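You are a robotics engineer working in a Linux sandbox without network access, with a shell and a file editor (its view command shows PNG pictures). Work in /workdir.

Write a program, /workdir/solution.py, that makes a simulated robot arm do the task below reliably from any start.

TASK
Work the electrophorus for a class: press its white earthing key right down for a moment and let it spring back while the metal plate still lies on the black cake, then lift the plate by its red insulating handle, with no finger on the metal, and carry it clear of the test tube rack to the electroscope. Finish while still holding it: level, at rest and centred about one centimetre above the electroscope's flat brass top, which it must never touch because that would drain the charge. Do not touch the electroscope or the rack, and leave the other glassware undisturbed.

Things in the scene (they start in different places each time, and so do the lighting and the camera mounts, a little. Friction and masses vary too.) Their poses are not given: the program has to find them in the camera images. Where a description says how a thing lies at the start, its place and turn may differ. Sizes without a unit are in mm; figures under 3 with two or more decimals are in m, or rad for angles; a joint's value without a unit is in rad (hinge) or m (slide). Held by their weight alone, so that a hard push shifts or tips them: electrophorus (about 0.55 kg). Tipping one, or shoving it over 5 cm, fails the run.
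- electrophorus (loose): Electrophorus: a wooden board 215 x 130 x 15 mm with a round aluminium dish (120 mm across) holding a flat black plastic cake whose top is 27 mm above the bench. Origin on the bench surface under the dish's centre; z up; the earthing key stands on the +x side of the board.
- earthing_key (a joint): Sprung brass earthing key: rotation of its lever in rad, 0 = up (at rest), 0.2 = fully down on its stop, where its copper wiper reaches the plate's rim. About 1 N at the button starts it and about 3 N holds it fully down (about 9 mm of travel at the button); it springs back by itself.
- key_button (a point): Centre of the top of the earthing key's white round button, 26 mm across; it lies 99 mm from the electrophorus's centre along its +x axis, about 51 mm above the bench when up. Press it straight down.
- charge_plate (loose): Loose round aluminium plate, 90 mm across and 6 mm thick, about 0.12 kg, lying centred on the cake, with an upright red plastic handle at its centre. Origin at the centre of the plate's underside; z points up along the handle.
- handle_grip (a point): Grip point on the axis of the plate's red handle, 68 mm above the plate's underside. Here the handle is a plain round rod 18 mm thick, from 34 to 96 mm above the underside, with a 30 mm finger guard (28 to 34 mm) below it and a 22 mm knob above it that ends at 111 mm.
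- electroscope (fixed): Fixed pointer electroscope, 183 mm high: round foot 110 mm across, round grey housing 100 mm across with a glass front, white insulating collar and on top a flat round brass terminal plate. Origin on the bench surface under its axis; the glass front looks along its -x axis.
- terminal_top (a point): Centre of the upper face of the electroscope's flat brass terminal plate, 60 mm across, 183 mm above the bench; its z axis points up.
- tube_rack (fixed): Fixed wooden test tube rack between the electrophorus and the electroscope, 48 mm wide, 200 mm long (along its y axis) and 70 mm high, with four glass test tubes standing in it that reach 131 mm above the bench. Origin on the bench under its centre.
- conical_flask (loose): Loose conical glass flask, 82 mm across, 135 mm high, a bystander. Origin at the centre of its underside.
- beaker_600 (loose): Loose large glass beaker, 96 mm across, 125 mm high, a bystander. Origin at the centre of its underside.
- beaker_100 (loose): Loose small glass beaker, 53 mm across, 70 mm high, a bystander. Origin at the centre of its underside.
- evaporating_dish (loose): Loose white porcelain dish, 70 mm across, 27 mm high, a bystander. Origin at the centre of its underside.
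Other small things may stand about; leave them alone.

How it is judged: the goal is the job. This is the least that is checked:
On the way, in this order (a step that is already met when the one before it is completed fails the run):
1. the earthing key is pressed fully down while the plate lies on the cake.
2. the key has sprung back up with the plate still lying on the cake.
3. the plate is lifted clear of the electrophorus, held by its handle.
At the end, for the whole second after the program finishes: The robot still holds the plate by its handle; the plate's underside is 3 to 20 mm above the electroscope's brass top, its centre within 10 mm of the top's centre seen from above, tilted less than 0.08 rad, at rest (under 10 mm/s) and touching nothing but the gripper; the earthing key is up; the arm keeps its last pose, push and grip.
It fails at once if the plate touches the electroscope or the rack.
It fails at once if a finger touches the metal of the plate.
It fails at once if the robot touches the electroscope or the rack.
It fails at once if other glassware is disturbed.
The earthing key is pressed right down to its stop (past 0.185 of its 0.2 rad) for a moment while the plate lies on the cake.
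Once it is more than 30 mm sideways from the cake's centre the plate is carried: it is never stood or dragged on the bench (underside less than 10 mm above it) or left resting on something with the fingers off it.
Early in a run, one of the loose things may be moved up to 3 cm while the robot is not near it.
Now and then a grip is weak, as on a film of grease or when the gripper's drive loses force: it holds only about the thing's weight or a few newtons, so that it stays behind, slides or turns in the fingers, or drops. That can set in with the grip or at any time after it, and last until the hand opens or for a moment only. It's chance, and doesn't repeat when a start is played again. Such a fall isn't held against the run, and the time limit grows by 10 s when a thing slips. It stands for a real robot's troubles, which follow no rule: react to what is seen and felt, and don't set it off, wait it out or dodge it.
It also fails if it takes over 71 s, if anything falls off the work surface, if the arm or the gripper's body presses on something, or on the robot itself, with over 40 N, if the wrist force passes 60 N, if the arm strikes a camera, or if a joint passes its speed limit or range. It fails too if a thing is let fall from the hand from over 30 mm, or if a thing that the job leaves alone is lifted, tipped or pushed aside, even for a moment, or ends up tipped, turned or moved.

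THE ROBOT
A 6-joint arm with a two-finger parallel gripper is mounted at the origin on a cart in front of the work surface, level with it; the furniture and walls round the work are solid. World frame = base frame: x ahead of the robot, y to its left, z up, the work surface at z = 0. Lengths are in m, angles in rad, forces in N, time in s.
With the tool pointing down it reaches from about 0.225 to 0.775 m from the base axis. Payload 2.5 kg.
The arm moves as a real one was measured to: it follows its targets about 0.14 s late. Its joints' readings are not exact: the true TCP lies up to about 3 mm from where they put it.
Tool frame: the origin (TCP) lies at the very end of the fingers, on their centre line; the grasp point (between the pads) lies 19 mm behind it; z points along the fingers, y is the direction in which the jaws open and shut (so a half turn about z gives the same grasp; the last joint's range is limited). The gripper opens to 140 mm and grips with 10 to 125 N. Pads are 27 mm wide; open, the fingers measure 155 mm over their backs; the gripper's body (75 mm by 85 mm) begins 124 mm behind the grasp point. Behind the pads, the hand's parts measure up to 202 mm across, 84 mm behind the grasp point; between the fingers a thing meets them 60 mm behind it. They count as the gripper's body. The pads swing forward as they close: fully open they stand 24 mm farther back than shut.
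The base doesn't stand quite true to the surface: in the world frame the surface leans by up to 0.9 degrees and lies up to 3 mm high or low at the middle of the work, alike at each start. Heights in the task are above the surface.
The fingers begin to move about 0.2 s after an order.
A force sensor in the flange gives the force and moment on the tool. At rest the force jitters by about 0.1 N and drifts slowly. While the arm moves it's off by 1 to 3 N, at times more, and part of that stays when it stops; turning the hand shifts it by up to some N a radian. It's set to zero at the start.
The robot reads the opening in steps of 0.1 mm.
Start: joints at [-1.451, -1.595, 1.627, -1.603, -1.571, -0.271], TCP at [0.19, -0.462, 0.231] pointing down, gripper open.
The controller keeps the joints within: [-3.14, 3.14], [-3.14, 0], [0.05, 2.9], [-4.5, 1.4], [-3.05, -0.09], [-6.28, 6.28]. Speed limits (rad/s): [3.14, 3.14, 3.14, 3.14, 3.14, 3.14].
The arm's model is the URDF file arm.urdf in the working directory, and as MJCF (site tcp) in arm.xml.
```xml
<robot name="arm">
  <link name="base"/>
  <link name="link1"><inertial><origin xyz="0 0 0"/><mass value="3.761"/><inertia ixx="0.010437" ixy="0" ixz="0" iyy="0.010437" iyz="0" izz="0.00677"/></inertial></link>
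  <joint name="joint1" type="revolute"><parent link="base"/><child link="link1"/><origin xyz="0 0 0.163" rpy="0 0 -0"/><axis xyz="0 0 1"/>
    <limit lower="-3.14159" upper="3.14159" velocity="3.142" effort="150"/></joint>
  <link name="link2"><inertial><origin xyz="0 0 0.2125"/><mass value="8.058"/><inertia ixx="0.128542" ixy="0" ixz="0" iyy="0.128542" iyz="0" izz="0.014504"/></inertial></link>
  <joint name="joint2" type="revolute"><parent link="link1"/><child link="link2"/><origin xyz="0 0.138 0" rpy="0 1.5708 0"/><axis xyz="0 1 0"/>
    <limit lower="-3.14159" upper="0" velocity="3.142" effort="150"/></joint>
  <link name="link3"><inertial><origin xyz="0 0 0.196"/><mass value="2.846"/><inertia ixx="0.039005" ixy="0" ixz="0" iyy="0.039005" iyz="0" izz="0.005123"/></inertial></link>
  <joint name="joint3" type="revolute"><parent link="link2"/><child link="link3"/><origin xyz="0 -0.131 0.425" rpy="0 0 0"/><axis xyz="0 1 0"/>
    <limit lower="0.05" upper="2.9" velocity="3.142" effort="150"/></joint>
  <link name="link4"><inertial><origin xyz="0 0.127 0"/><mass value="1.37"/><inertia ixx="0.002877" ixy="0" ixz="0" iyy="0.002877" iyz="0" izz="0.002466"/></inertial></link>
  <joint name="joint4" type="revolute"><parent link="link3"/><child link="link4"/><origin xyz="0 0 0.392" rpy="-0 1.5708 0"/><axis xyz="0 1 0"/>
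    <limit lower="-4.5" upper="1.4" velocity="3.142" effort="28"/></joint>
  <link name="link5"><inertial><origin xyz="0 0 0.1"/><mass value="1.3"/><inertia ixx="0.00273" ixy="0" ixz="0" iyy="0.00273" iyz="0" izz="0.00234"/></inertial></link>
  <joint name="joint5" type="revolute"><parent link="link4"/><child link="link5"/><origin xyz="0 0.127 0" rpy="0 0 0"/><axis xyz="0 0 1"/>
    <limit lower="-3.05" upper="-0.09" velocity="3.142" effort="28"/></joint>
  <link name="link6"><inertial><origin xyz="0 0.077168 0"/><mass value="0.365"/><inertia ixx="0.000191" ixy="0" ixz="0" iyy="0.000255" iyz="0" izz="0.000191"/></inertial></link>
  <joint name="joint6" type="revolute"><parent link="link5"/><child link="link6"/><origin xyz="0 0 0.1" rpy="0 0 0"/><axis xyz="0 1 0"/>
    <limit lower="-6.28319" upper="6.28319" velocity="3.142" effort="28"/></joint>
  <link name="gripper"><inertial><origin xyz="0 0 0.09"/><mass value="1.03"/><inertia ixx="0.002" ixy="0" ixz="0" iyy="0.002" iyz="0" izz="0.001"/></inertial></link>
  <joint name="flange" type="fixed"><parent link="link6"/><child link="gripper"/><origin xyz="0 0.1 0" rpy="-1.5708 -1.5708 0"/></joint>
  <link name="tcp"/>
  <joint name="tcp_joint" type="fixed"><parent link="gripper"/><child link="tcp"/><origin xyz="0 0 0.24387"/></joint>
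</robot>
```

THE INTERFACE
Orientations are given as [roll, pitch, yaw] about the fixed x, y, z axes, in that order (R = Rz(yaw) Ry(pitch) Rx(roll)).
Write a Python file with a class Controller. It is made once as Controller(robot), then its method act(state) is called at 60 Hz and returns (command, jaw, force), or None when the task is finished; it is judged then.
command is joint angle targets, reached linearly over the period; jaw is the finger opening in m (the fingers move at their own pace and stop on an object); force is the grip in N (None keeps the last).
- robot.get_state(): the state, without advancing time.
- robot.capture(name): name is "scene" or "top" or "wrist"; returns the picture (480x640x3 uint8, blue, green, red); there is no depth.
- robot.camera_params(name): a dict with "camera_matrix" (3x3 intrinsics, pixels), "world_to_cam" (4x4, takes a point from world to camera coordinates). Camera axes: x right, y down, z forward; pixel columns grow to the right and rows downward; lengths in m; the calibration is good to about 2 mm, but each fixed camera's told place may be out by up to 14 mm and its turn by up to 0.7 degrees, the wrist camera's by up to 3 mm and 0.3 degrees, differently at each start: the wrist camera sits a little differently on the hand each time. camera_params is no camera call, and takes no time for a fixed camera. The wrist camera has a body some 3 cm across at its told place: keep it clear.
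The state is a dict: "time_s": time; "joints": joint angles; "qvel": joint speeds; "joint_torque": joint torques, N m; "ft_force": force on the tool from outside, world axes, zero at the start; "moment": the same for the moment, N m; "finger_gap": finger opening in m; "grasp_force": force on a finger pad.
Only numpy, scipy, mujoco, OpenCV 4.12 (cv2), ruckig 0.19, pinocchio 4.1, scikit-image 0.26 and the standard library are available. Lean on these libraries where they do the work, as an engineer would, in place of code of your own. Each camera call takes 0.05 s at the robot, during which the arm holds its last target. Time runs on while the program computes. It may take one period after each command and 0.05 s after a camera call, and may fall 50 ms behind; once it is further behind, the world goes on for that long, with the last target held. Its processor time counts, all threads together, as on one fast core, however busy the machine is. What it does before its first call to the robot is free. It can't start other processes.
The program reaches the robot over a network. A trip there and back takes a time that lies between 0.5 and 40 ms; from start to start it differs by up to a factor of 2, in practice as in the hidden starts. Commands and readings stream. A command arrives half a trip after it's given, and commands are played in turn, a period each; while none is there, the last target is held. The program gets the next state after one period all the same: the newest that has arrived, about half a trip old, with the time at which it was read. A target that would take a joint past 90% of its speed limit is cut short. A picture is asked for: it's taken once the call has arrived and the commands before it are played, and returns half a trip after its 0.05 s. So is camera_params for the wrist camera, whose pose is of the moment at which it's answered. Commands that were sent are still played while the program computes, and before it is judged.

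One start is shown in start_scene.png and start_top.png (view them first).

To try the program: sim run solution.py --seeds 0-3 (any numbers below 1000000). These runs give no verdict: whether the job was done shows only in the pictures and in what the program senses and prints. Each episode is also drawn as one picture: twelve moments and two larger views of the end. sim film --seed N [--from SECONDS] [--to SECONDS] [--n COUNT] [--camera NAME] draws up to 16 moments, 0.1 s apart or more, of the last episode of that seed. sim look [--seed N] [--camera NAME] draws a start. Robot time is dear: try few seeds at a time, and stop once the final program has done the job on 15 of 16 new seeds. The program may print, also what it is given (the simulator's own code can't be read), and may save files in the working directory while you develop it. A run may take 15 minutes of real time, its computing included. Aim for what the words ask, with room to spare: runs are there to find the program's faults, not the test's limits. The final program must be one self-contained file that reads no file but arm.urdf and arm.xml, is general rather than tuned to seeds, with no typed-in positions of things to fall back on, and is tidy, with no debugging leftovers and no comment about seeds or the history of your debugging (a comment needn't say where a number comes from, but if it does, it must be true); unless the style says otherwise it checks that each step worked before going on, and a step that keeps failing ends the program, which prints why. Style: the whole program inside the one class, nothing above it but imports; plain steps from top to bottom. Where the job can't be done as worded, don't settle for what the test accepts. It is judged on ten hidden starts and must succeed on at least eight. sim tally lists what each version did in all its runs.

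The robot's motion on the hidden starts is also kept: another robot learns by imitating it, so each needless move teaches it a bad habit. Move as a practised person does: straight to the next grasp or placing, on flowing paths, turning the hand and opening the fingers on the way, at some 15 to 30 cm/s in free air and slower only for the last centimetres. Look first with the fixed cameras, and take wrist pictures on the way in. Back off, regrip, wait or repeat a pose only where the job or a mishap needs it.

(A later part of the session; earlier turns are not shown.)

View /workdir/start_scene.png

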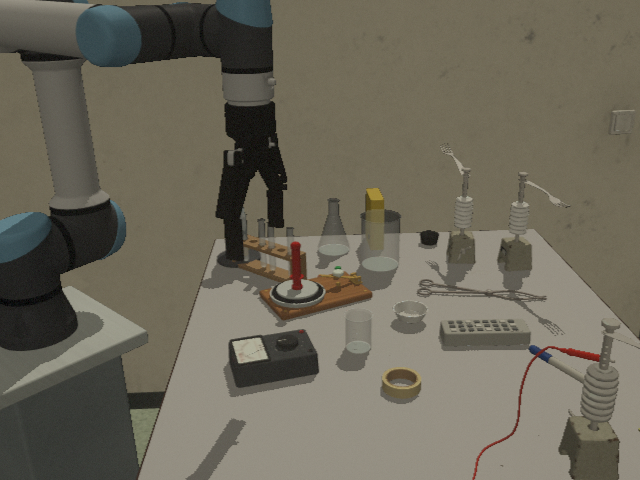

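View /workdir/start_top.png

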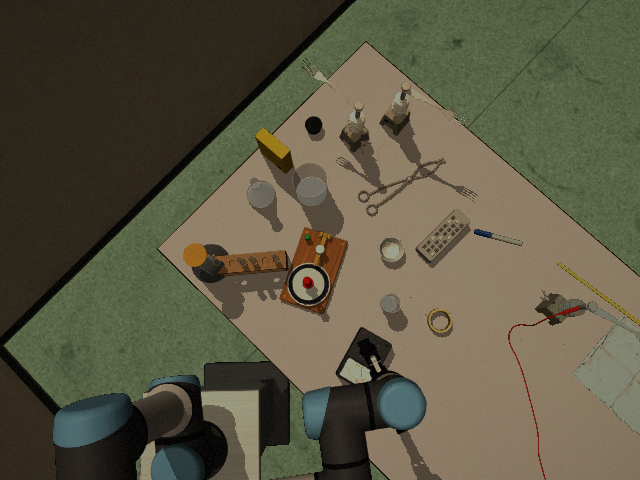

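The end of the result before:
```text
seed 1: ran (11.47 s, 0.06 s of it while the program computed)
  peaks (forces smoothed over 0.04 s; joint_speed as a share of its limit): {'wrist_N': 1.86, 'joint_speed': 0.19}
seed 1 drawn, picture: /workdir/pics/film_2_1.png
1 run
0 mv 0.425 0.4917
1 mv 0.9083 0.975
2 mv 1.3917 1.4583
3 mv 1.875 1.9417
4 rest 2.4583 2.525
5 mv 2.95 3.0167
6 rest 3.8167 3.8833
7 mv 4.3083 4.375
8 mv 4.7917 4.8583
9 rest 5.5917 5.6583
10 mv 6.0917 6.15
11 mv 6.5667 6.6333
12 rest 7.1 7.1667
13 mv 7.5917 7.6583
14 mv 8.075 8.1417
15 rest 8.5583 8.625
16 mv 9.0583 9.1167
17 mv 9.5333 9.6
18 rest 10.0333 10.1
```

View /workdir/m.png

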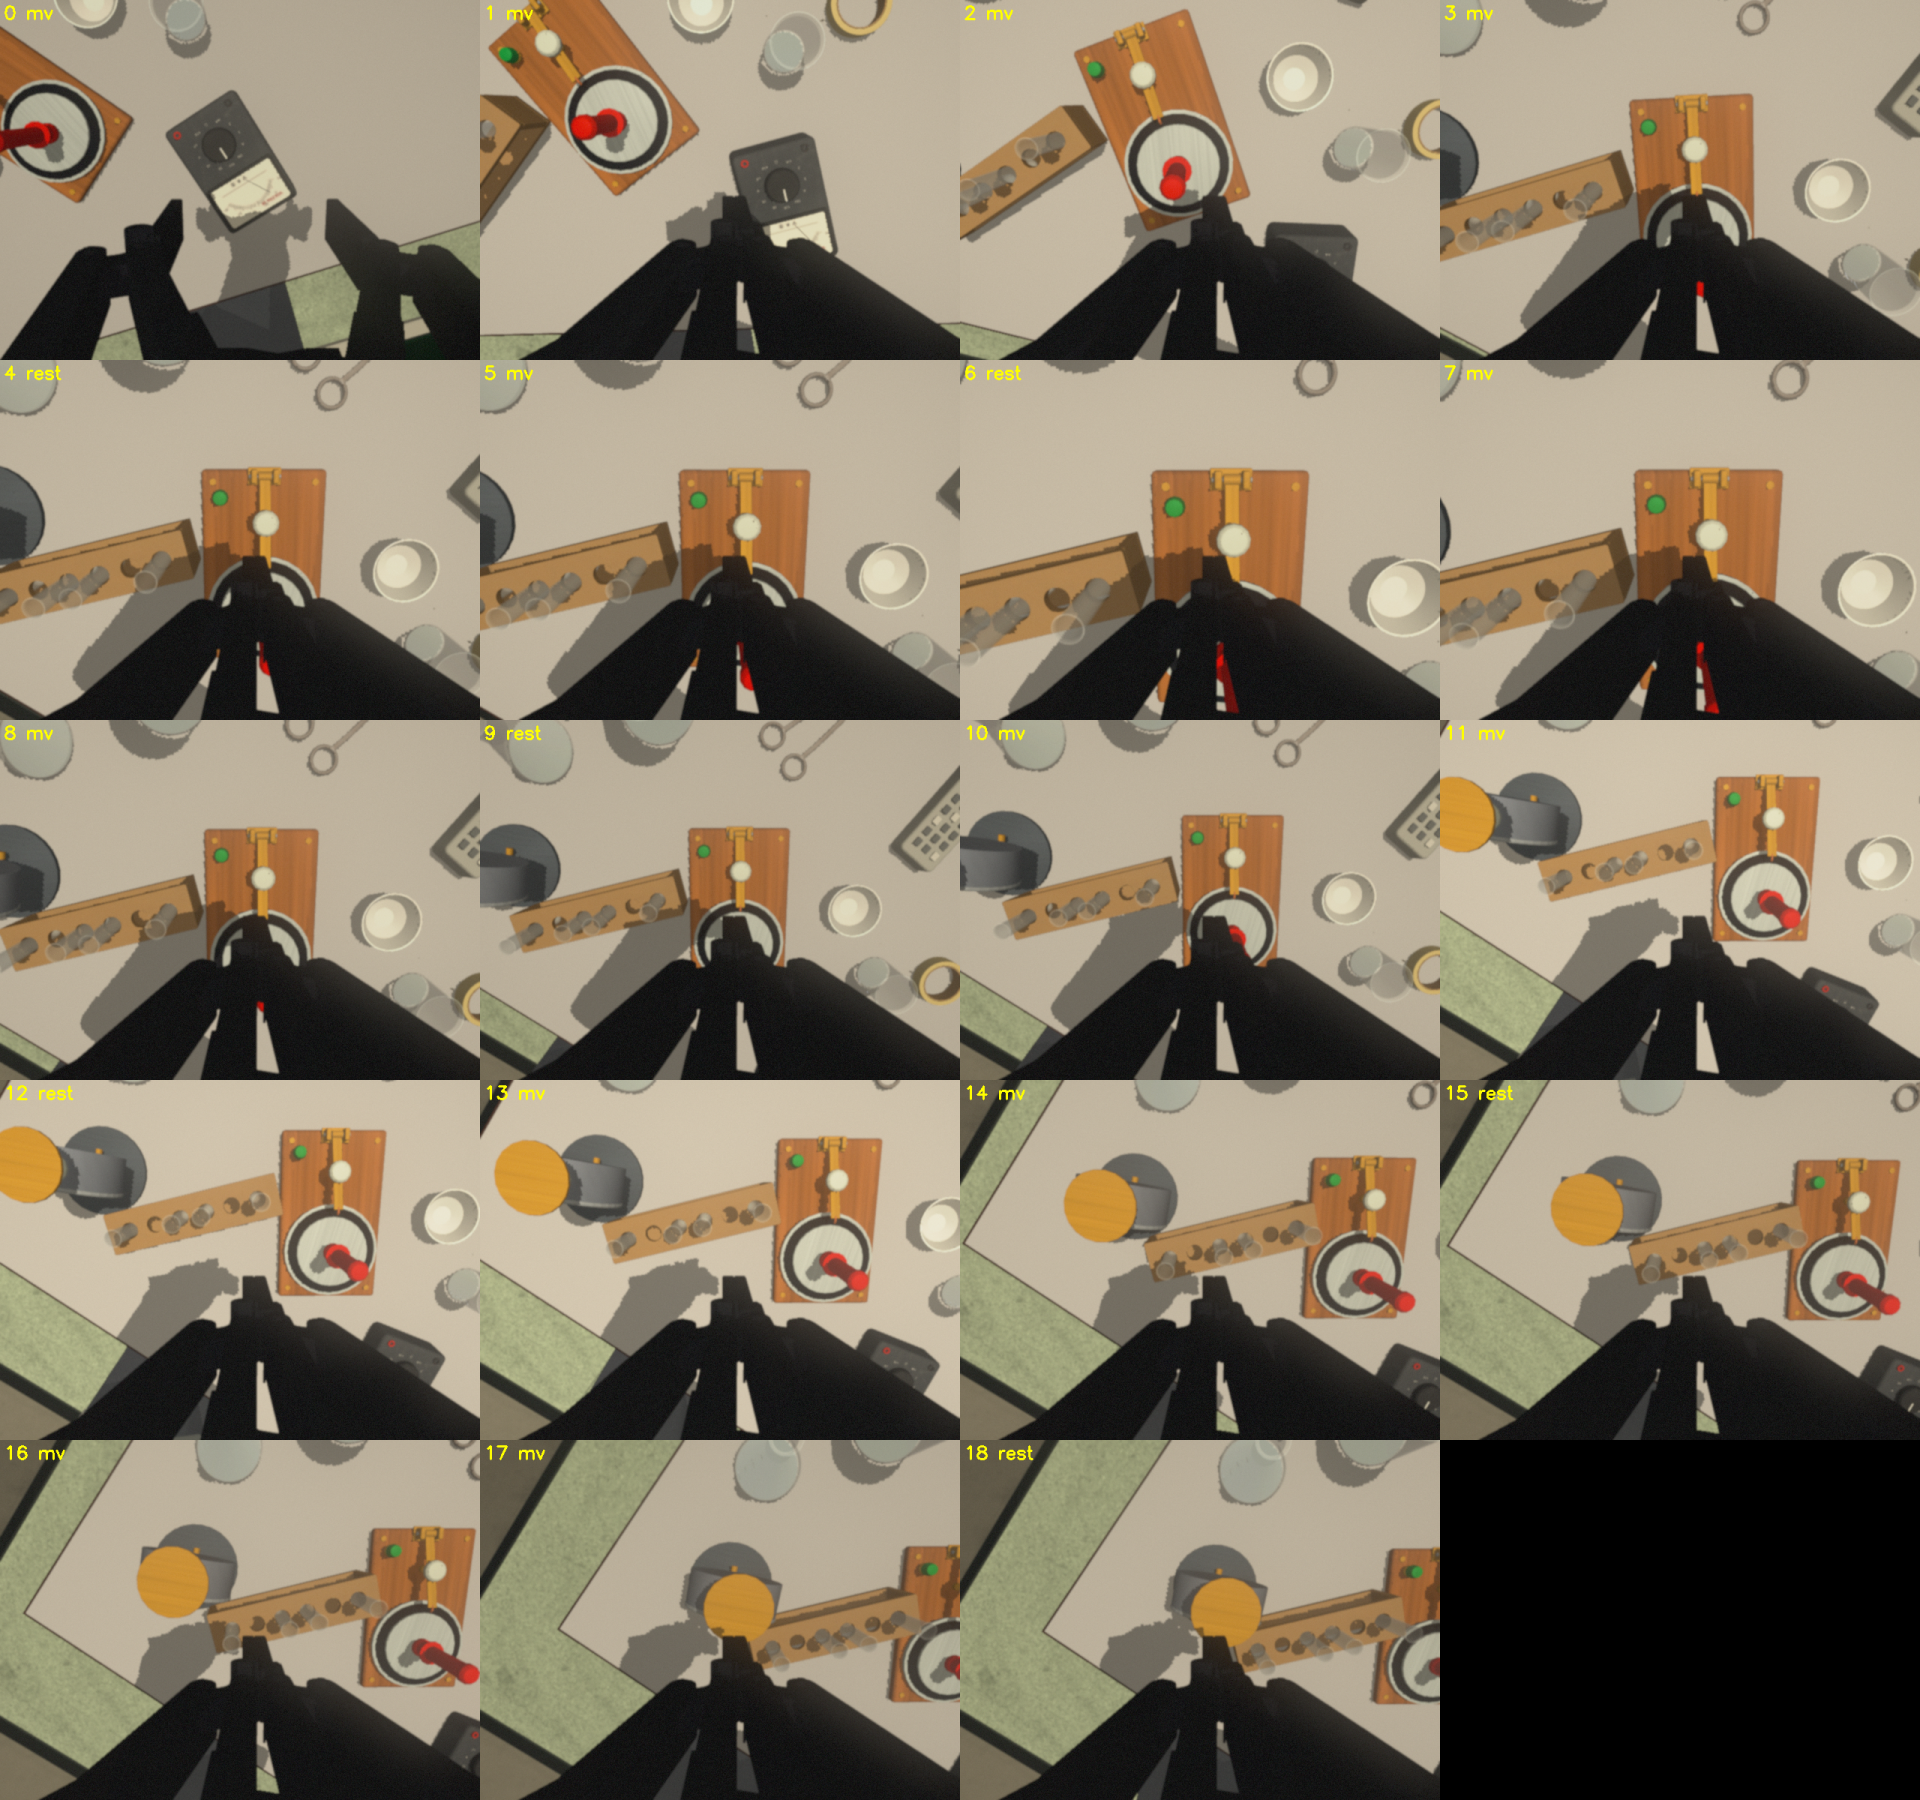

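```bash
cd /workdir; cat > an.py <<'E'
import pickle,cv2,numpy as np,mujoco,sys
from scipy.optimize import least_squares
np.set_printoptions(precision=1,suppress=True,linewidth=170)
m=mujoco.MjModel.from_xml_path('arm.xml'); d=mujoco.MjData(m)
def fk(q):
    d.qpos[:]=q; mujoco.mj_kinematics(m,d)
    T=np.eye(4); T[:3,:3]=d.site_xmat[0].reshape(3,3); T[:3,3]=d.site_xpos[0]; return T
def disc(f,K,T,g,r):
    P=K@np.linalg.inv(T)[:3]; c=np.array(g[:2],float); R=r
    for w in (.008,.003):
        a=np.linspace(0,2*np.pi,90,endpoint=False); u=np.c_[np.cos(a),np.sin(a)]; rr=R+np.linspace(-w,w,61)
        xy=c+u[:,None]*rr[None,:,None]; h=xy@P[:,:2].T+P[:,2]*g[2]+P[:,3]; px=(h[...,:2]/h[...,2:]).astype('f4')
        s=cv2.remap(f,px,None,cv2.INTER_CUBIC,borderMode=cv2.BORDER_REPLICATE); gr=-np.gradient(cv2.GaussianBlur(s,(15,1),3),axis=1)
        k=gr.argmax(1); e=xy[np.arange(90),k]
        x=least_squares(lambda x:np.linalg.norm(e-x[:2],axis=1)-x[2],[*c,R],loss='cauchy',f_scale=.0004); c=x.x[:2];R=x.x[2]
    p=np.r_[c,g[2]]
    return np.r_[c*1e3,(T[:3,3]+(p-T[:3,3])*r/R)*1e3,100*np.mean(abs(x.fun)<.0007)]
if __name__=='__main__':
  o=pickle.load(open('d/p1.pkl','rb'))
  for nm,g,r,ks in(('plate',[.416,-.369,.033],.045,[0,1,2,11,12,13,14,15,16]),('button',[.516,-.385,.051],.013,range(1,17)),('top',[.56,-.1,.183],.03,range(12,19))):
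    print(nm)
    for k in ks:
        p=o['pics'][k]; im=p['im'].astype('f4'); f=im.min(2) if nm!='top' else im[...,1:].min(2)-im[...,0]
        print(k,p['tag'].ljust(4),*[disc(f,o['K'],fk(p['a']['joints']*(1-w)+w*p['b']['joints'])@o['X'],g,r) for w in (0,.25,1)])
  for p in o['pics']:
    if p['p']: print((np.linalg.inv(fk(p['b']['joints']))@np.linalg.inv(p['p']['world_to_cam'])-o['X'])[:3].ravel()*1e3)
  for l in o['log'][15:130:2]: print(l['time_s'],l['cmd']*1e3,l['tcp']*1e3,l['ft_force'],l['qvel']*10,l['finger_gap'])
E
python3 an.py
```

```text
plate
0 mv   [ 417.6 -372.4  433.3 -359.7   -5.2   45.6] [ 416.4 -372.9  425.1 -365.8   11.3   32.2] [ 419.5 -368.2  424.8 -363.7   19.5   41.1]
1 mv   [ 418.3 -371.4  423.1 -363.6    2.9   37.8] [ 420.4 -370.9  423.8 -365.    10.4   28.9] [ 417.  -372.6  419.7 -366.6    8.5   25.6]
2 mv   [ 417.5 -373.8  416.9 -373.1   28.6   32.2] [ 420.  -372.6  418.1 -370.4   19.3   28.9] [ 420.2 -369.3  418.5 -367.7   23.3   32.2]
11 mv   [ 420.4 -372.7  415.1 -376.5   12.3   37.8] [ 419.2 -371.5  414.1 -375.1   13.1   35.6] [ 418.1 -370.4  420.9 -368.3   44.1   35.6]
12 rest [ 418.3 -371.1  413.1 -375.4   11.6   32.2] [ 418.7 -371.1  413.8 -375.1   13.    35.6] [ 418.5 -371.2  413.8 -375.1   13.5   37.8]
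13 mv   [ 421.  -373.7  422.  -372.7   36.8   31.1] [ 419.8 -371.   417.8 -372.9   25.4   30. ] [ 421.5 -373.1  422.5 -372.1   36.6   33.3]
14 mv   [ 420.3 -372.   421.1 -371.2   35.2   36.7] [ 421.8 -370.9  424.2 -368.1   40.3   37.8] [ 420.9 -370.3  418.7 -372.8   26.8   28.9]
15 rest [ 418.4 -372.   411.3 -380.1   13.1   34.4] [ 418.4 -372.   411.1 -380.2   12.6   34.4] [ 420.8 -370.9  419.8 -372.    30.2   41.1]
16 mv   [ 421.3 -370.   417.  -375.1   21.3   31.1] [ 417.7 -372.9  410.7 -381.1   14.8   30. ] [ 419.3 -367.4  409.8 -378.4    8.7   32.2]
button
1 mv   [ 519.6 -390.   490.5 -405.2  118.6   35.6] [ 519.4 -391.3  495.3 -403.9  108.7   35.6] [ 519.9 -388.9  500.1 -399.9  102.4   44.4]
2 mv   [ 513.3 -386.6  509.3 -391.1   84.9   33.3] [ 514.4 -386.2  508.1 -393.8  108.7   34.4] [ 511.2 -384.5  513.5 -380.    15.1   35.6]
3 mv   [ 517.5 -387.7  530.4 -389.4  139.5   30. ] [ 520.3 -382.8  529.  -384.6  111.5   30. ] [ 519.5 -388.   532.9 -388.4  133.2   32.2]
4 rest [ 510.4 -387.8  518.3 -387.2   87.6   35.6] [ 516.7 -388.   517.6 -387.9   55.5   28.9] [ 510.4 -387.7  518.2 -387.1   87.    34.4]
5 mv   [ 515.4 -387.4  528.  -386.5  110.3   34.4] [ 515.8 -388.4  524.7 -387.6   93.1   26.7] [ 516.5 -385.9  522.4 -385.6   78.5   35.6]
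6 rest [ 519.4 -390.7  531.2 -389.2   98.5   41.1] [ 518.7 -389.3  521.8 -388.9   63.6   23.3] [ 519.3 -390.9  530.2 -389.4   95.3   37.8]
7 mv   [ 520.8 -391.6  522.7 -391.3   59.    34.4] [ 518.5 -384.7  516.3 -384.8   41.5   32.2] [ 516.9 -384.1  518.  -384.1   55.4   34.4]
8 mv   [ 517.4 -387.4  529.1 -386.6  116.2   36.7] [ 516.8 -390.8  528.3 -389.4  114.5   31.1] [ 515.  -387.9  523.4 -387.2   97.8   32.2]
9 rest [ 516.1 -390.2  526.5 -389.   116.7   32.2] [ 516.1 -390.2  526.5 -389.   117.3   33.3] [ 516.5 -389.3  525.1 -388.4  106.2   33.3]
10 mv   [ 518.8 -390.2  524.2 -387.7   94.5   28.9] [ 518.7 -387.6  527.8 -383.3  125.9   31.1] [ 522.8 -392.1  522.  -392.8   43.    98.9]
11 mv   [ 515.  -388.3  520.6 -362.4  164.9   36.7] [ 513.8 -386.1  518.9 -363.2  152.9   34.4] [ 521.3 -393.8  521.  -396.4   40.7   45.6]
12 rest [ 517.7 -386.6  517.6 -387.    49.4   31.1] [ 517.4 -386.5  517.2 -388.7   42.1   37.8] [ 517.6 -386.4  517.4 -388.    44.7   31.1]
13 mv   [ 515.6 -389.6  518.  -377.3   93.3   31.1] [ 516.8 -386.8  519.  -375.6   89.6   34.4] [ 516.1 -389.1  513.7 -400.3   15.4   36.7]
14 mv   [ 517.9 -389.6  520.3 -381.1   70.    34.4] [ 518.1 -388.6  519.7 -383.3   62.9   30. ] [ 516.1 -386.   519.4 -375.5   74.6   32.2]
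15 rest [ 518.8 -392.   523.4 -376.3   84.6   26.7] [ 518.2 -391.6  524.3 -371.4   94.6   35.6] [ 519.2 -392.7  523.3 -378.5   81.3   32.2]
16 mv   [ 518.7 -391.6  523.  -378.5   77.1   27.8] [ 519.7 -390.6  527.3 -367.6   96.5   20. ] [ 516.2 -385.6  521.7 -370.1   81.3   34.4]
top
12 rest [ 559.7 -100.6  559.2 -103.7  188.2   21.1] [ 560.1 -101.2  560.2 -100.5  182.    28.9] [560.1 -99.1 560.1 -99.1 182.9  34.4]
13 mv   [ 559.7 -102.   559.  -108.   194.2   26.7] [ 558.9 -101.   558.2 -108.1  196.5   31.1] [ 559.2  -99.6  558.6 -106.8  197.3   31.1]
14 mv   [ 559.8 -100.4  559.9 -101.5  186.5   34.4] [559.4 -98.5 559.1 -96.4 176.3  31.1] [ 561.7 -102.3  561.4 -100.5  176.8   33.3]
15 rest [ 557.9 -100.9  558.1 -101.7  185.7   28.9] [ 557.8 -101.   558.  -101.8  185.8   27.8] [ 556.6 -101.9  557.5 -105.8  196.4   33.3]
16 mv   [ 558.3 -101.8  557.8 -100.7  178.3   36.7] [559.3 -97.9 559.4 -98.4 184.8  34.4] [ 563.2 -103.2  560.3  -97.6  155.2   32.2]
17 mv   [ 558.  -103.6  558.8 -103.6  186.8   32.2] [ 556.5 -106.6  558.  -106.6  189.7   28.9] [ 559.2 -101.5  560.3 -101.5  188.    41.1]
18 rest [ 561.1 -103.6  556.9 -103.9  164.4   31.1] [ 560.  -100.1  559.9 -100.1  182.7   31.1] [ 560.  -100.   560.  -100.   183.    32.2]
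[ 0.  -0.   0.1  0.  -0.   0.  -0.  -0.   0.   0.1  0.  -0. ]
[-0.  0. -0.  0.  0. -0.  0. -0. -0. -0. -0.  0.]
[-0. -0.  0.  0.  0. -0.  0. -0. -0.  0.  0. -0.]
[ 0.  -0.   0.   0.   0.   0.1 -0.  -0.   0.   0.   0.   0. ]
[-0.1 -0.   0.1 -0.  -0.  -0.1 -0.   0.  -0.   0.1  0.  -0. ]
[ 0. -0.  0.  0. -0.  0. -0. -0.  0.  0.  0. -0.]
0.2583 [  205.3  -453.9   224.3 -1122.1] [ 192.3 -460.7  229.6] [-0.4 -0.  -0.7] [ 0.8 -0.3  0.9 -0.6 -0.  -0.6] 0.134112
0.2917 [  210.7  -452.2   223.1 -1101.7] [ 193.8 -459.7  228.8] [-0.6 -0.3  0.1] [ 1.2 -0.2  0.9 -0.7 -0.  -1. ] 0.125928
0.325 [  217.   -450.4   221.8 -1079. ] [ 196.1 -458.4  227.8] [-0.9  0.   0.7] [ 1.7 -0.1  0.9 -0.8 -0.  -1.3] 0.11761200000000001
0.3583 [  224.1  -448.7   220.5 -1054.9] [ 199.  -457.   226.7] [-1.6 -0.2 -0.2] [ 2.2  0.   0.8 -0.8 -0.  -1.7] 0.109296
0.3917 [  231.7  -447.    219.2 -1030.1] [ 202.8 -455.5  225.5] [-1.8 -0.1  1. ] [ 2.7  0.3  0.7 -0.9 -0.  -2. ] 0.10098000000000001
0.425 [  239.8  -445.3   218.  -1005.1] [ 207.3 -454.   224.4] [-0.9  0.3  1.1] [ 3.2  0.5  0.4 -0.9 -0.  -2.2] 0.09266400000000001
0.525 [ 248.1 -443.6  216.7 -980.1] [ 224.  -449.3  220.8] [1.6 2.8 0.4] [ 3.   0.8 -0.  -0.7  0.  -1.7] 0.067716
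0.5583 [ 256.4 -441.9  215.4 -955.2] [ 228.2 -448.2  220.1] [1.3 1.8 1. ] [ 2.5  0.7 -0.1 -0.6 -0.1 -1.4] 0.059268
0.5917 [ 264.7 -440.2  214.1 -930.2] [ 232.3 -447.2  219.3] [-0.7  1.2 -0. ] [ 2.9  0.9 -0.3 -0.7 -0.  -1.5] 0.050952000000000004
0.625 [ 273.1 -438.5  212.9 -905.2] [ 237.4 -446.2  218.5] [-1.1  1.8 -0.1] [ 3.5  1.2 -0.5 -0.7 -0.  -1.7] 0.042636
0.6583 [ 281.4 -436.8  211.6 -880.2] [ 243.4 -444.9  217.5] [ 0.1  1.1 -0.8] [ 4.   1.5 -0.7 -0.8  0.  -1.9] 0.03432
0.6917 [ 289.7 -435.1  210.3 -855.3] [ 250.2 -443.6  216.5] [ 0.   1.5 -1.6] [ 4.4  1.7 -0.8 -0.8  0.  -2.1] 0.026004000000000003
0.725 [ 298.1 -433.4  209.  -830.3] [ 257.6 -442.1  215.3] [-0.   1.  -2.8] [ 4.7  1.9 -1.  -0.9  0.  -2.2] 0.017688000000000002
0.7583 [ 306.4 -431.7  207.8 -805.3] [ 265.3 -440.6  214.2] [ 0.8  2.3 -2.3] [ 4.8  2.  -1.1 -0.9  0.  -2.2] 0.009372
0.7917 [ 314.7 -430.   206.5 -780.3] [ 273.2 -438.9  212.9] [0.6 1.6 0.1] [ 4.9  2.2 -1.3 -0.9  0.  -2.3] 0.001716
0.825 [ 323.1 -428.3  205.2 -755.4] [ 281.3 -437.3  211.7] [ 0.5  1.6 -0.5] [ 4.9  2.3 -1.4 -0.9 -0.  -2.4] 0.000132
0.8583 [ 331.4 -426.6  203.9 -730.4] [ 289.5 -435.6  210.4] [-0.   2.  -1.3] [ 4.9  2.4 -1.5 -0.9 -0.  -2.4] 0.0
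0.8917 [ 339.7 -424.9  202.7 -705.4] [ 297.7 -433.9  209.2] [1.1 1.5 0.3] [ 4.9  2.5 -1.6 -0.9 -0.  -2.5] 0.0
0.9917 [ 348.1 -423.2  201.4 -680.5] [ 321.9 -429.   205.5] [4.2 2.4 0.2] [ 4.   2.2 -1.5 -0.6  0.1 -2.1] 0.0
1.025 [ 356.4 -421.5  200.1 -655.5] [ 327.9 -427.6  204.5] [ 2.9  2.6 -0.2] [ 3.   1.7 -1.1 -0.4 -0.  -1.6] 0.0
1.0583 [ 364.7 -419.8  198.8 -630.5] [ 332.7 -426.5  203.7] [-0.2  1.8  0.8] [ 2.8  1.6 -1.2 -0.4 -0.1 -1.6] 0.0
1.0917 [ 373.1 -418.1  197.6 -605.5] [ 337.9 -425.5  202.9] [-0.7  3.2  0.4] [ 3.1  1.9 -1.5 -0.5 -0.  -1.9] 0.0
1.125 [ 381.4 -416.4  196.3 -580.6] [ 343.8 -424.3  202.1] [ 0.3  2.6 -0.3] [ 3.6  2.2 -1.8 -0.5 -0.  -2.2] 0.0
1.1583 [ 389.7 -414.7  195.  -555.6] [ 350.5 -423.   201.1] [-0.3  1.8 -1.7] [ 3.9  2.5 -2.  -0.5  0.  -2.4] 0.0
1.1917 [ 398.1 -413.   193.7 -530.6] [ 357.7 -421.6  200.1] [ 0.7  3.  -0.7] [ 4.1  2.7 -2.2 -0.5  0.  -2.6] 0.0
1.225 [ 406.4 -411.3  192.5 -505.7] [ 365.3 -420.   198.8] [0.5 3.4 0.4] [ 4.2  2.9 -2.4 -0.5  0.  -2.7] 0.0
1.2583 [ 414.7 -409.6  191.2 -480.7] [ 373.2 -418.5  197.7] [ 2.   4.5 -0.3] [ 4.3  3.1 -2.6 -0.5  0.  -2.8] 0.0
1.2917 [ 423.1 -407.9  189.9 -455.7] [ 381.3 -416.9  196.5] [1.7 3.2 2. ] [ 4.3  3.2 -2.7 -0.5  0.  -2.9] 0.0
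1.325 [ 431.4 -406.2  188.6 -430.7] [ 389.5 -415.2  195.2] [2.8 3.9 1. ] [ 4.3  3.3 -2.8 -0.4  0.  -3. ] 0.0
1.3583 [ 439.7 -404.5  187.4 -405.8] [ 397.7 -413.5  194. ] [3.1 4.  1. ] [ 4.3  3.4 -3.  -0.4 -0.  -3.1] 0.0
1.3917 [ 448.1 -402.8  186.1 -380.8] [ 405.9 -411.9  192.7] [ 3.7  5.  -0.3] [ 4.2  3.4 -3.1 -0.3  0.  -3.2] 0.0
1.4917 [ 456.4 -401.1  184.8 -355.8] [ 429.3 -406.9  189.1] [4.6 5.5 0.3] [ 3.   2.6 -2.4 -0.2  0.  -2.3] 0.0
1.525 [ 464.7 -399.4  183.5 -330.8] [ 434.5 -405.7  188.1] [3.1 4.9 0.3] [ 2.4  2.1 -2.  -0.1 -0.1 -1.9] 0.0
1.5583 [ 472.9 -397.7  182.3 -305.9] [ 439.3 -404.7  187.4] [1.1 5.  0.3] [ 2.5  2.3 -2.2 -0.1 -0.  -2.2] 0.0
1.5917 [ 480.6 -396.   181.  -281. ] [ 444.9 -403.6  186.6] [ 0.3  6.8 -1.1] [ 2.8  2.7 -2.7 -0.  -0.  -2.5] 0.0
1.625 [ 487.9 -394.3  179.7 -256.6] [ 451.2 -402.4  185.7] [ 0.9  6.2 -0.9] [ 3.1  3.  -3.1 -0.  -0.  -2.9] 0.0
1.6583 [ 494.4 -392.6  178.4 -233.5] [ 458.1 -401.1  184.8] [ 1.3  7.  -0.9] [ 3.3  3.3 -3.3  0.   0.  -3.2] 0.0
1.6917 [ 500.  -390.9  177.2 -212.5] [ 465.3 -399.6  183.6] [ 1.9  4.8 -0.1] [ 3.4  3.4 -3.4  0.   0.  -3.4] 0.0
1.725 [ 504.7 -389.2  175.9 -194.3] [ 472.6 -398.   182.4] [1.2 5.2 0. ] [ 3.3  3.4 -3.4  0.   0.  -3.6] 0.0
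1.7583 [ 508.6 -387.5  174.6 -179.3] [ 479.7 -396.3  181.1] [1.7 5.3 0. ] [ 3.2  3.2 -3.2  0.   0.  -3.7] 0.0
1.7917 [ 511.6 -385.8  173.3 -167.7] [ 486.3 -394.6  179.9] [1.3 7.2 0.9] [ 3.   2.9 -2.9 -0.1 -0.  -3.6] 0.0
1.825 [ 513.7 -384.2  172.1 -159.4] [ 492.3 -393.   178.6] [3.9 7.  2. ] [ 2.7  2.6 -2.4 -0.2  0.  -3.3] 0.0
1.8583 [ 515.  -383.   171.  -154.2] [ 497.7 -391.2  177.3] [3.2 6.9 3.3] [ 2.4  2.2 -1.9 -0.3  0.  -3. ] 0.0
1.9583 [ 515.7 -382.3  170.3 -151.4] [ 509.  -386.2  173.5] [ 3.7  7.  -0.4] [ 1.3  1.  -0.5 -0.4  0.  -1.5] 0.0
1.9917 [ 515.9 -382.1  170.1 -150.2] [ 511.1 -385.1  172.6] [ 3.2  7.1 -0.1] [ 0.9  0.7 -0.3 -0.3 -0.  -1. ] 0.0
2.025 [ 516. -382.  170. -150.] [ 512.5 -384.2  172. ] [ 2.9  6.6 -0.3] [ 0.7  0.5 -0.2 -0.3 -0.  -0.8] 0.0
2.0583 [ 516. -382.  170. -150.] [ 513.6 -383.5  171.4] [ 2.3  6.7 -0.1] [ 0.5  0.3 -0.  -0.3 -0.  -0.6] 0.0
2.0917 [ 516. -382.  170. -150.] [ 514.4 -383.1  170.9] [ 3.2  6.6 -0.6] [ 0.4  0.2  0.  -0.2  0.  -0.4] 0.0
2.125 [ 516. -382.  170. -150.] [ 515.  -382.7  170.6] [ 2.6  6.8 -0.1] [ 0.3  0.1  0.  -0.2 -0.  -0.3] 0.0
2.1583 [ 516. -382.  170. -150.] [ 515.3 -382.4  170.3] [ 2.8  6.6 -0.5] [ 0.2  0.1  0.  -0.1 -0.  -0.2] 0.0
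2.1917 [ 516. -382.  170. -150.] [ 515.6 -382.3  170.2] [ 2.7  6.8 -0.4] [ 0.1  0.1  0.  -0.1  0.  -0.1] 0.0
2.225 [ 516. -382.  170. -150.] [ 515.7 -382.2  170.1] [ 3.1  6.7 -0.2] [ 0.1  0.   0.  -0.1 -0.  -0.1] 0.0
2.2583 [ 516. -382.  170. -150.] [ 515.8 -382.1  170.1] [ 2.8  6.7 -0. ] [ 0.   0.   0.  -0.   0.  -0.1] 0.0
2.2917 [ 516. -382.  170. -150.] [ 515.9 -382.1  170.1] [2.8 6.6 0. ] [ 0.  0.  0. -0.  0. -0.] 0.0
2.325 [ 516. -382.  170. -150.] [ 515.9 -382.   170. ] [ 2.5  6.4 -0.1] [ 0.  0. -0. -0. -0. -0.] 0.0
2.3583 [ 516. -382.  170. -150.] [ 515.9 -382.   170. ] [ 2.5  6.4 -0. ] [ 0.  0. -0. -0.  0. -0.] 0.0
2.3917 [ 516. -382.  170. -150.] [ 516. -382.  170.] [ 2.4  6.5 -0.1] [ 0.  0.  0. -0. -0. -0.] 0.0
2.425 [ 516. -382.  170. -150.] [ 516. -382.  170.] [ 2.6  6.5 -0.3] [ 0. -0.  0. -0.  0. -0.] 0.0
```

```bash
cd /workdir; sed -i 's/cv2.remap(f,px,None,/cv2.remap(f,px[...,0].copy(),px[...,1].copy(),/' an.py; python3 an.py | head -36
```

```text
plate
0 mv   [ 417.6 -372.4  433.3 -359.7   -5.2   45.6] [ 416.4 -372.9  425.1 -365.8   11.3   32.2] [ 419.5 -368.2  424.8 -363.7   19.5   41.1]
1 mv   [ 418.3 -371.4  423.1 -363.6    2.9   37.8] [ 420.4 -370.9  423.8 -365.    10.4   28.9] [ 417.  -372.6  419.7 -366.6    8.5   25.6]
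2 mv   [ 417.5 -373.8  416.9 -373.1   28.6   32.2] [ 420.  -372.6  418.1 -370.4   19.3   28.9] [ 420.2 -369.3  418.5 -367.7   23.3   32.2]
11 mv   [ 420.4 -372.7  415.1 -376.5   12.3   37.8] [ 419.2 -371.5  414.1 -375.1   13.1   35.6] [ 418.1 -370.4  420.9 -368.3   44.1   35.6]
12 rest [ 418.3 -371.1  413.1 -375.4   11.6   32.2] [ 418.7 -371.1  413.8 -375.1   13.    35.6] [ 418.5 -371.2  413.8 -375.1   13.5   37.8]
13 mv   [ 421.  -373.7  422.  -372.7   36.8   31.1] [ 419.8 -371.   417.8 -372.9   25.4   30. ] [ 421.5 -373.1  422.5 -372.1   36.6   33.3]
14 mv   [ 420.3 -372.   421.1 -371.2   35.2   36.7] [ 421.8 -370.9  424.2 -368.1   40.3   37.8] [ 420.9 -370.3  418.7 -372.8   26.8   28.9]
15 rest [ 418.4 -372.   411.3 -380.1   13.1   34.4] [ 418.4 -372.   411.1 -380.2   12.6   34.4] [ 420.8 -370.9  419.8 -372.    30.2   41.1]
16 mv   [ 421.3 -370.   417.  -375.1   21.3   31.1] [ 417.7 -372.9  410.7 -381.1   14.8   30. ] [ 419.3 -367.4  409.8 -378.4    8.7   32.2]
button
1 mv   [ 519.6 -390.   490.5 -405.2  118.6   35.6] [ 519.4 -391.3  495.3 -403.9  108.7   35.6] [ 519.9 -388.9  500.1 -399.9  102.4   44.4]
2 mv   [ 513.3 -386.6  509.3 -391.1   84.9   33.3] [ 514.4 -386.2  508.1 -393.8  108.7   34.4] [ 511.2 -384.5  513.5 -380.    15.1   35.6]
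3 mv   [ 517.5 -387.7  530.4 -389.4  139.5   30. ] [ 520.3 -382.8  529.  -384.6  111.5   30. ] [ 519.5 -388.   532.9 -388.4  133.2   32.2]
4 rest [ 510.4 -387.8  518.3 -387.2   87.6   35.6] [ 516.7 -388.   517.6 -387.9   55.5   28.9] [ 510.4 -387.7  518.2 -387.1   87.    34.4]
5 mv   [ 515.4 -387.4  528.  -386.5  110.3   34.4] [ 515.8 -388.4  524.7 -387.6   93.1   26.7] [ 516.5 -385.9  522.4 -385.6   78.5   35.6]
6 rest [ 519.4 -390.7  531.2 -389.2   98.5   41.1] [ 518.7 -389.3  521.8 -388.9   63.6   23.3] [ 519.3 -390.9  530.2 -389.4   95.3   37.8]
7 mv   [ 520.8 -391.6  522.7 -391.3   59.    34.4] [ 518.5 -384.7  516.3 -384.8   41.5   32.2] [ 516.9 -384.1  518.  -384.1   55.4   34.4]
8 mv   [ 517.4 -387.4  529.1 -386.6  116.2   36.7] [ 516.8 -390.8  528.3 -389.4  114.5   31.1] [ 515.  -387.9  523.4 -387.2   97.8   32.2]
9 rest [ 516.1 -390.2  526.5 -389.   116.7   32.2] [ 516.1 -390.2  526.5 -389.   117.3   33.3] [ 516.5 -389.3  525.1 -388.4  106.2   33.3]
10 mv   [ 518.8 -390.2  524.2 -387.7   94.5   28.9] [ 518.7 -387.6  527.8 -383.3  125.9   31.1] [ 522.8 -392.1  522.  -392.8   43.    98.9]
11 mv   [ 515.  -388.3  520.6 -362.4  164.9   36.7] [ 513.8 -386.1  518.9 -363.2  152.9   34.4] [ 521.3 -393.8  521.  -396.4   40.7   45.6]
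12 rest [ 517.7 -386.6  517.6 -387.    49.4   31.1] [ 517.4 -386.5  517.2 -388.7   42.1   37.8] [ 517.6 -386.4  517.4 -388.    44.7   31.1]
13 mv   [ 515.6 -389.6  518.  -377.3   93.3   31.1] [ 516.8 -386.8  519.  -375.6   89.6   34.4] [ 516.1 -389.1  513.7 -400.3   15.4   36.7]
14 mv   [ 517.9 -389.6  520.3 -381.1   70.    34.4] [ 518.1 -388.6  519.7 -383.3   62.9   30. ] [ 516.1 -386.   519.4 -375.5   74.6   32.2]
15 rest [ 518.8 -392.   523.4 -376.3   84.6   26.7] [ 518.2 -391.6  524.3 -371.4   94.6   35.6] [ 519.2 -392.7  523.3 -378.5   81.3   32.2]
16 mv   [ 518.7 -391.6  523.  -378.5   77.1   27.8] [ 519.7 -390.6  527.3 -367.6   96.5   20. ] [ 516.2 -385.6  521.7 -370.1   81.3   34.4]
top
12 rest [ 559.7 -100.6  559.2 -103.7  188.2   21.1] [ 560.1 -101.2  560.2 -100.5  182.    28.9] [560.1 -99.1 560.1 -99.1 182.9  34.4]
13 mv   [ 559.7 -102.   559.  -108.   194.2   26.7] [ 558.9 -101.   558.2 -108.1  196.5   31.1] [ 559.2  -99.6  558.6 -106.8  197.3   31.1]
14 mv   [ 559.8 -100.4  559.9 -101.5  186.5   34.4] [559.4 -98.5 559.1 -96.4 176.3  31.1] [ 561.7 -102.3  561.4 -100.5  176.8   33.3]
15 rest [ 557.9 -100.9  558.1 -101.7  185.7   28.9] [ 557.8 -101.   558.  -101.8  185.8   27.8] [ 556.6 -101.9  557.5 -105.8  196.4   33.3]
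16 mv   [ 558.3 -101.8  557.8 -100.7  178.3   36.7] [559.3 -97.9 559.4 -98.4 184.8  34.4] [ 563.2 -103.2  560.3  -97.6  155.2   32.2]
17 mv   [ 558.  -103.6  558.8 -103.6  186.8   32.2] [ 556.5 -106.6  558.  -106.6  189.7   28.9] [ 559.2 -101.5  560.3 -101.5  188.    41.1]
18 rest [ 561.1 -103.6  556.9 -103.9  164.4   31.1] [ 560.  -100.1  559.9 -100.1  182.7   31.1] [ 560.  -100.   560.  -100.   183.    32.2]
[ 0.  -0.   0.1  0.  -0.   0.  -0.  -0.   0.   0.1  0.  -0. ]
Exception ignored on flushing sys.stdout:
BrokenPipeError: [Errno 32] Broken pipe
```

```bash
cd /workdir; sed -i 's/\[.416,-.369,.033\]/[.424,-.378,.033]/; s/\[.516,-.385,.051\]/[.523,-.392,.051]/; s/\[.56,-.1,.183\]/[.567,-.108,.183]/' an.py; python3 an.py 2>&1| head -35
```

```text
plate
0 mv   [ 425.  -380.6  405.2 -395.1   79.2   35.6] [ 429.1 -383.8  429.9 -383.3   31.2   93.3] [ 423.8 -377.2  404.  -392.6   82.8   40. ]
1 mv   [ 425.3 -386.1  425.7 -385.5   30.3   92.2] [ 428.7 -383.9  429.2 -383.1   29.7   93.3] [ 424.1 -376.6  424.2 -376.4   31.8   30. ]
2 mv   [ 424.7 -385.   424.3 -384.6   29.9   98.9] [ 428.5 -384.   428.1 -383.5   28.9   98.9] [ 430.3 -377.4  431.7 -378.8   42.8   40. ]
11 mv   [ 429.7 -385.5  428.4 -386.7   27.2   93.3] [ 428.7 -384.3  427.4 -385.4   27.5   95.6] [ 425.8 -380.4  424.6 -381.6   27.7   95.6]
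12 rest [ 428.6 -384.   427.4 -385.3   27.4   93.3] [ 428.6 -384.1  427.4 -385.3   27.5   93.3] [ 428.6 -384.1  427.4 -385.3   27.7   92.2]
13 mv   [ 427.4 -386.4  426.2 -387.7   28.1   93.3] [ 428.7 -383.7  427.5 -385.1   28.    93.3] [ 426.7 -377.1  438.2 -365.1   76.4   38.9]
14 mv   [ 428.1 -384.6  426.3 -387.    27.3   86.7] [ 428.8 -383.8  426.9 -386.2   27.2   88.9] [ 430.7 -381.2  428.8 -383.6   27.1   92.2]
15 rest [ 428.9 -383.5  427.2 -385.8   27.7   92.2] [ 428.9 -383.5  427.1 -385.8   27.6   91.1] [ 428.9 -383.5  427.1 -385.8   27.5   91.1]
16 mv   [ 427.8 -385.8  425.8 -388.4   27.5   92.2] [ 429.  -383.5  426.8 -386.3   27.    90. ] [ 432.4 -376.4  430.2 -379.3   26.8   93.3]
button
1 mv   [ 523.3 -396.2  477.3 -418.   155.6   35.6] [ 525.6 -399.2  528.7 -397.8   43.8   96.7] [ 531.2 -389.1  517.3 -396.2   84.6   36.7]
2 mv   [ 521.8 -401.5  522.7 -400.9   44.4  100. ] [ 525.6 -399.4  526.7 -398.6   43.5  100. ] [ 529.  -394.4  525.9 -397.    78.2   35.6]
3 mv   [ 523.7 -400.4  522.9 -400.5   45.   100. ] [ 525.7 -399.4  524.8 -399.5   43.9  100. ] [ 531.8 -396.3  530.6 -396.5   41.3  100. ]
4 rest [ 526.1 -399.5  525.  -399.8   44.4  100. ] [ 526.1 -399.4  525.  -399.8   44.5  100. ] [ 526.1 -399.4  524.9 -399.8   44.3  100. ]
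5 mv   [ 525.6 -399.4  524.9 -399.6   47.5  100. ] [ 526.1 -399.3  525.  -399.6   44.7  100. ] [ 527.5 -398.8  524.9 -399.5   36.7  100. ]
6 rest [ 526.1 -399.2  524.7 -399.6   44.9  100. ] [ 526.1 -399.2  524.7 -399.6   44.8  100. ] [ 526.1 -399.2  524.7 -399.6   44.8  100. ]
7 mv   [ 526.6 -399.1  524.8 -399.6   42.4  100. ] [ 526.  -399.3  524.9 -399.6   45.3  100. ] [ 524.4 -399.9  524.9 -399.7   53.8  100. ]
8 mv   [ 526.7 -399.2  525.1 -399.7   40.7  100. ] [ 526.1 -399.5  525.2 -399.7   44.9  100. ] [ 524.4 -400.   525.2 -399.7   56.2  100. ]
9 rest [ 526.3 -399.4  525.1 -399.8   41.5   98.9] [ 526.3 -399.4  525.1 -399.8   41.9   98.9] [ 526.3 -399.4  525.1 -399.8   41.5   97.8]
10 mv   [ 525.6 -395.4  538.1 -387.4  166.8   40. ] [ 526.4 -399.4  525.6 -400.    43.1  100. ] [ 522.7 -392.2  522.  -392.8   43.5  100. ]
11 mv   [ 527.  -400.2  526.8 -402.5   42.3  100. ] [ 526.1 -399.   525.9 -401.5   41.4  100. ] [ 523.2 -395.2  523.  -397.4   42.3   98.9]
12 rest [ 525.9 -398.7  525.8 -401.6   40.5   98.9] [ 525.9 -398.7  525.8 -401.6   40.6   98.9] [ 525.9 -398.8  525.8 -401.7   40.4   98.9]
13 mv   [ 524.8 -401.1  524.5 -403.8   42.5   98.9] [ 526.1 -398.4  525.8 -401.4   41.5  100. ] [ 530.1 -390.2  529.7 -393.    42.3  100. ]
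14 mv   [ 525.5 -399.2  524.7 -402.7   43.6   96.7] [ 526.1 -398.4  525.1 -402.7   41.9   96.7] [ 528.1 -395.7  527.2 -399.6   42.6   96.7]
15 rest [ 526.4 -398.   525.3 -402.7   41.4  100. ] [ 526.5 -398.1  525.3 -402.8   41.   100. ] [ 526.5 -398.   525.3 -402.5   41.6  100. ]
16 mv   [ 525.1 -400.3  524.  -404.2   43.6   92.2] [ 526.3 -397.9  525.1 -401.9   43.5   93.3] [ 529.8 -390.9  528.5 -395.1   42.9   95.6]
top
12 rest [ 569.7 -111.4  570.3 -108.7  178.1   81.1] [ 569.7 -111.4  570.3 -108.7  178.3   81.1] [ 569.7 -111.4  570.3 -108.7  178.2   81.1]
13 mv   [ 568.4 -113.6  568.7 -112.   179.9  100. ] [ 569.8 -110.9  570.1 -109.3  179.8   98.9] [ 573.7 -102.9  574.  -101.5  180.1  100. ]
14 mv   [ 568.7 -112.9  568.7 -112.   179.8  100. ] [ 569.4 -112.   569.3 -111.1  179.7  100. ] [ 571.3 -109.3  571.3 -108.4  179.7  100. ]
15 rest [ 569.6 -111.7  569.5 -110.8  179.6  100. ] [ 569.6 -111.7  569.5 -110.8  179.6  100. ] [ 569.5 -111.7  569.4 -110.8  179.5  100. ]
16 mv   [ 568.3 -114.3  568.  -113.5  179.4  100. ] [ 569.4 -111.9  569.2 -111.2  179.3  100. ] [ 572.9 -104.8  572.6 -104.1  179.4  100. ]
17 mv   [ 568.4 -113.3  567.8 -113.4  179.9   93.3] [ 569.1 -112.3  568.5 -112.4  179.9   93.3] [ 571.2 -109.5  570.6 -109.6  179.9   93.3]
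18 rest [ 569.2 -112.1  568.8 -112.2  180.8   86.7] [ 569.2 -112.1  568.8 -112.2  180.9   86.7] [ 569.2 -112.1  568.8 -112.2  180.9   86.7]
```

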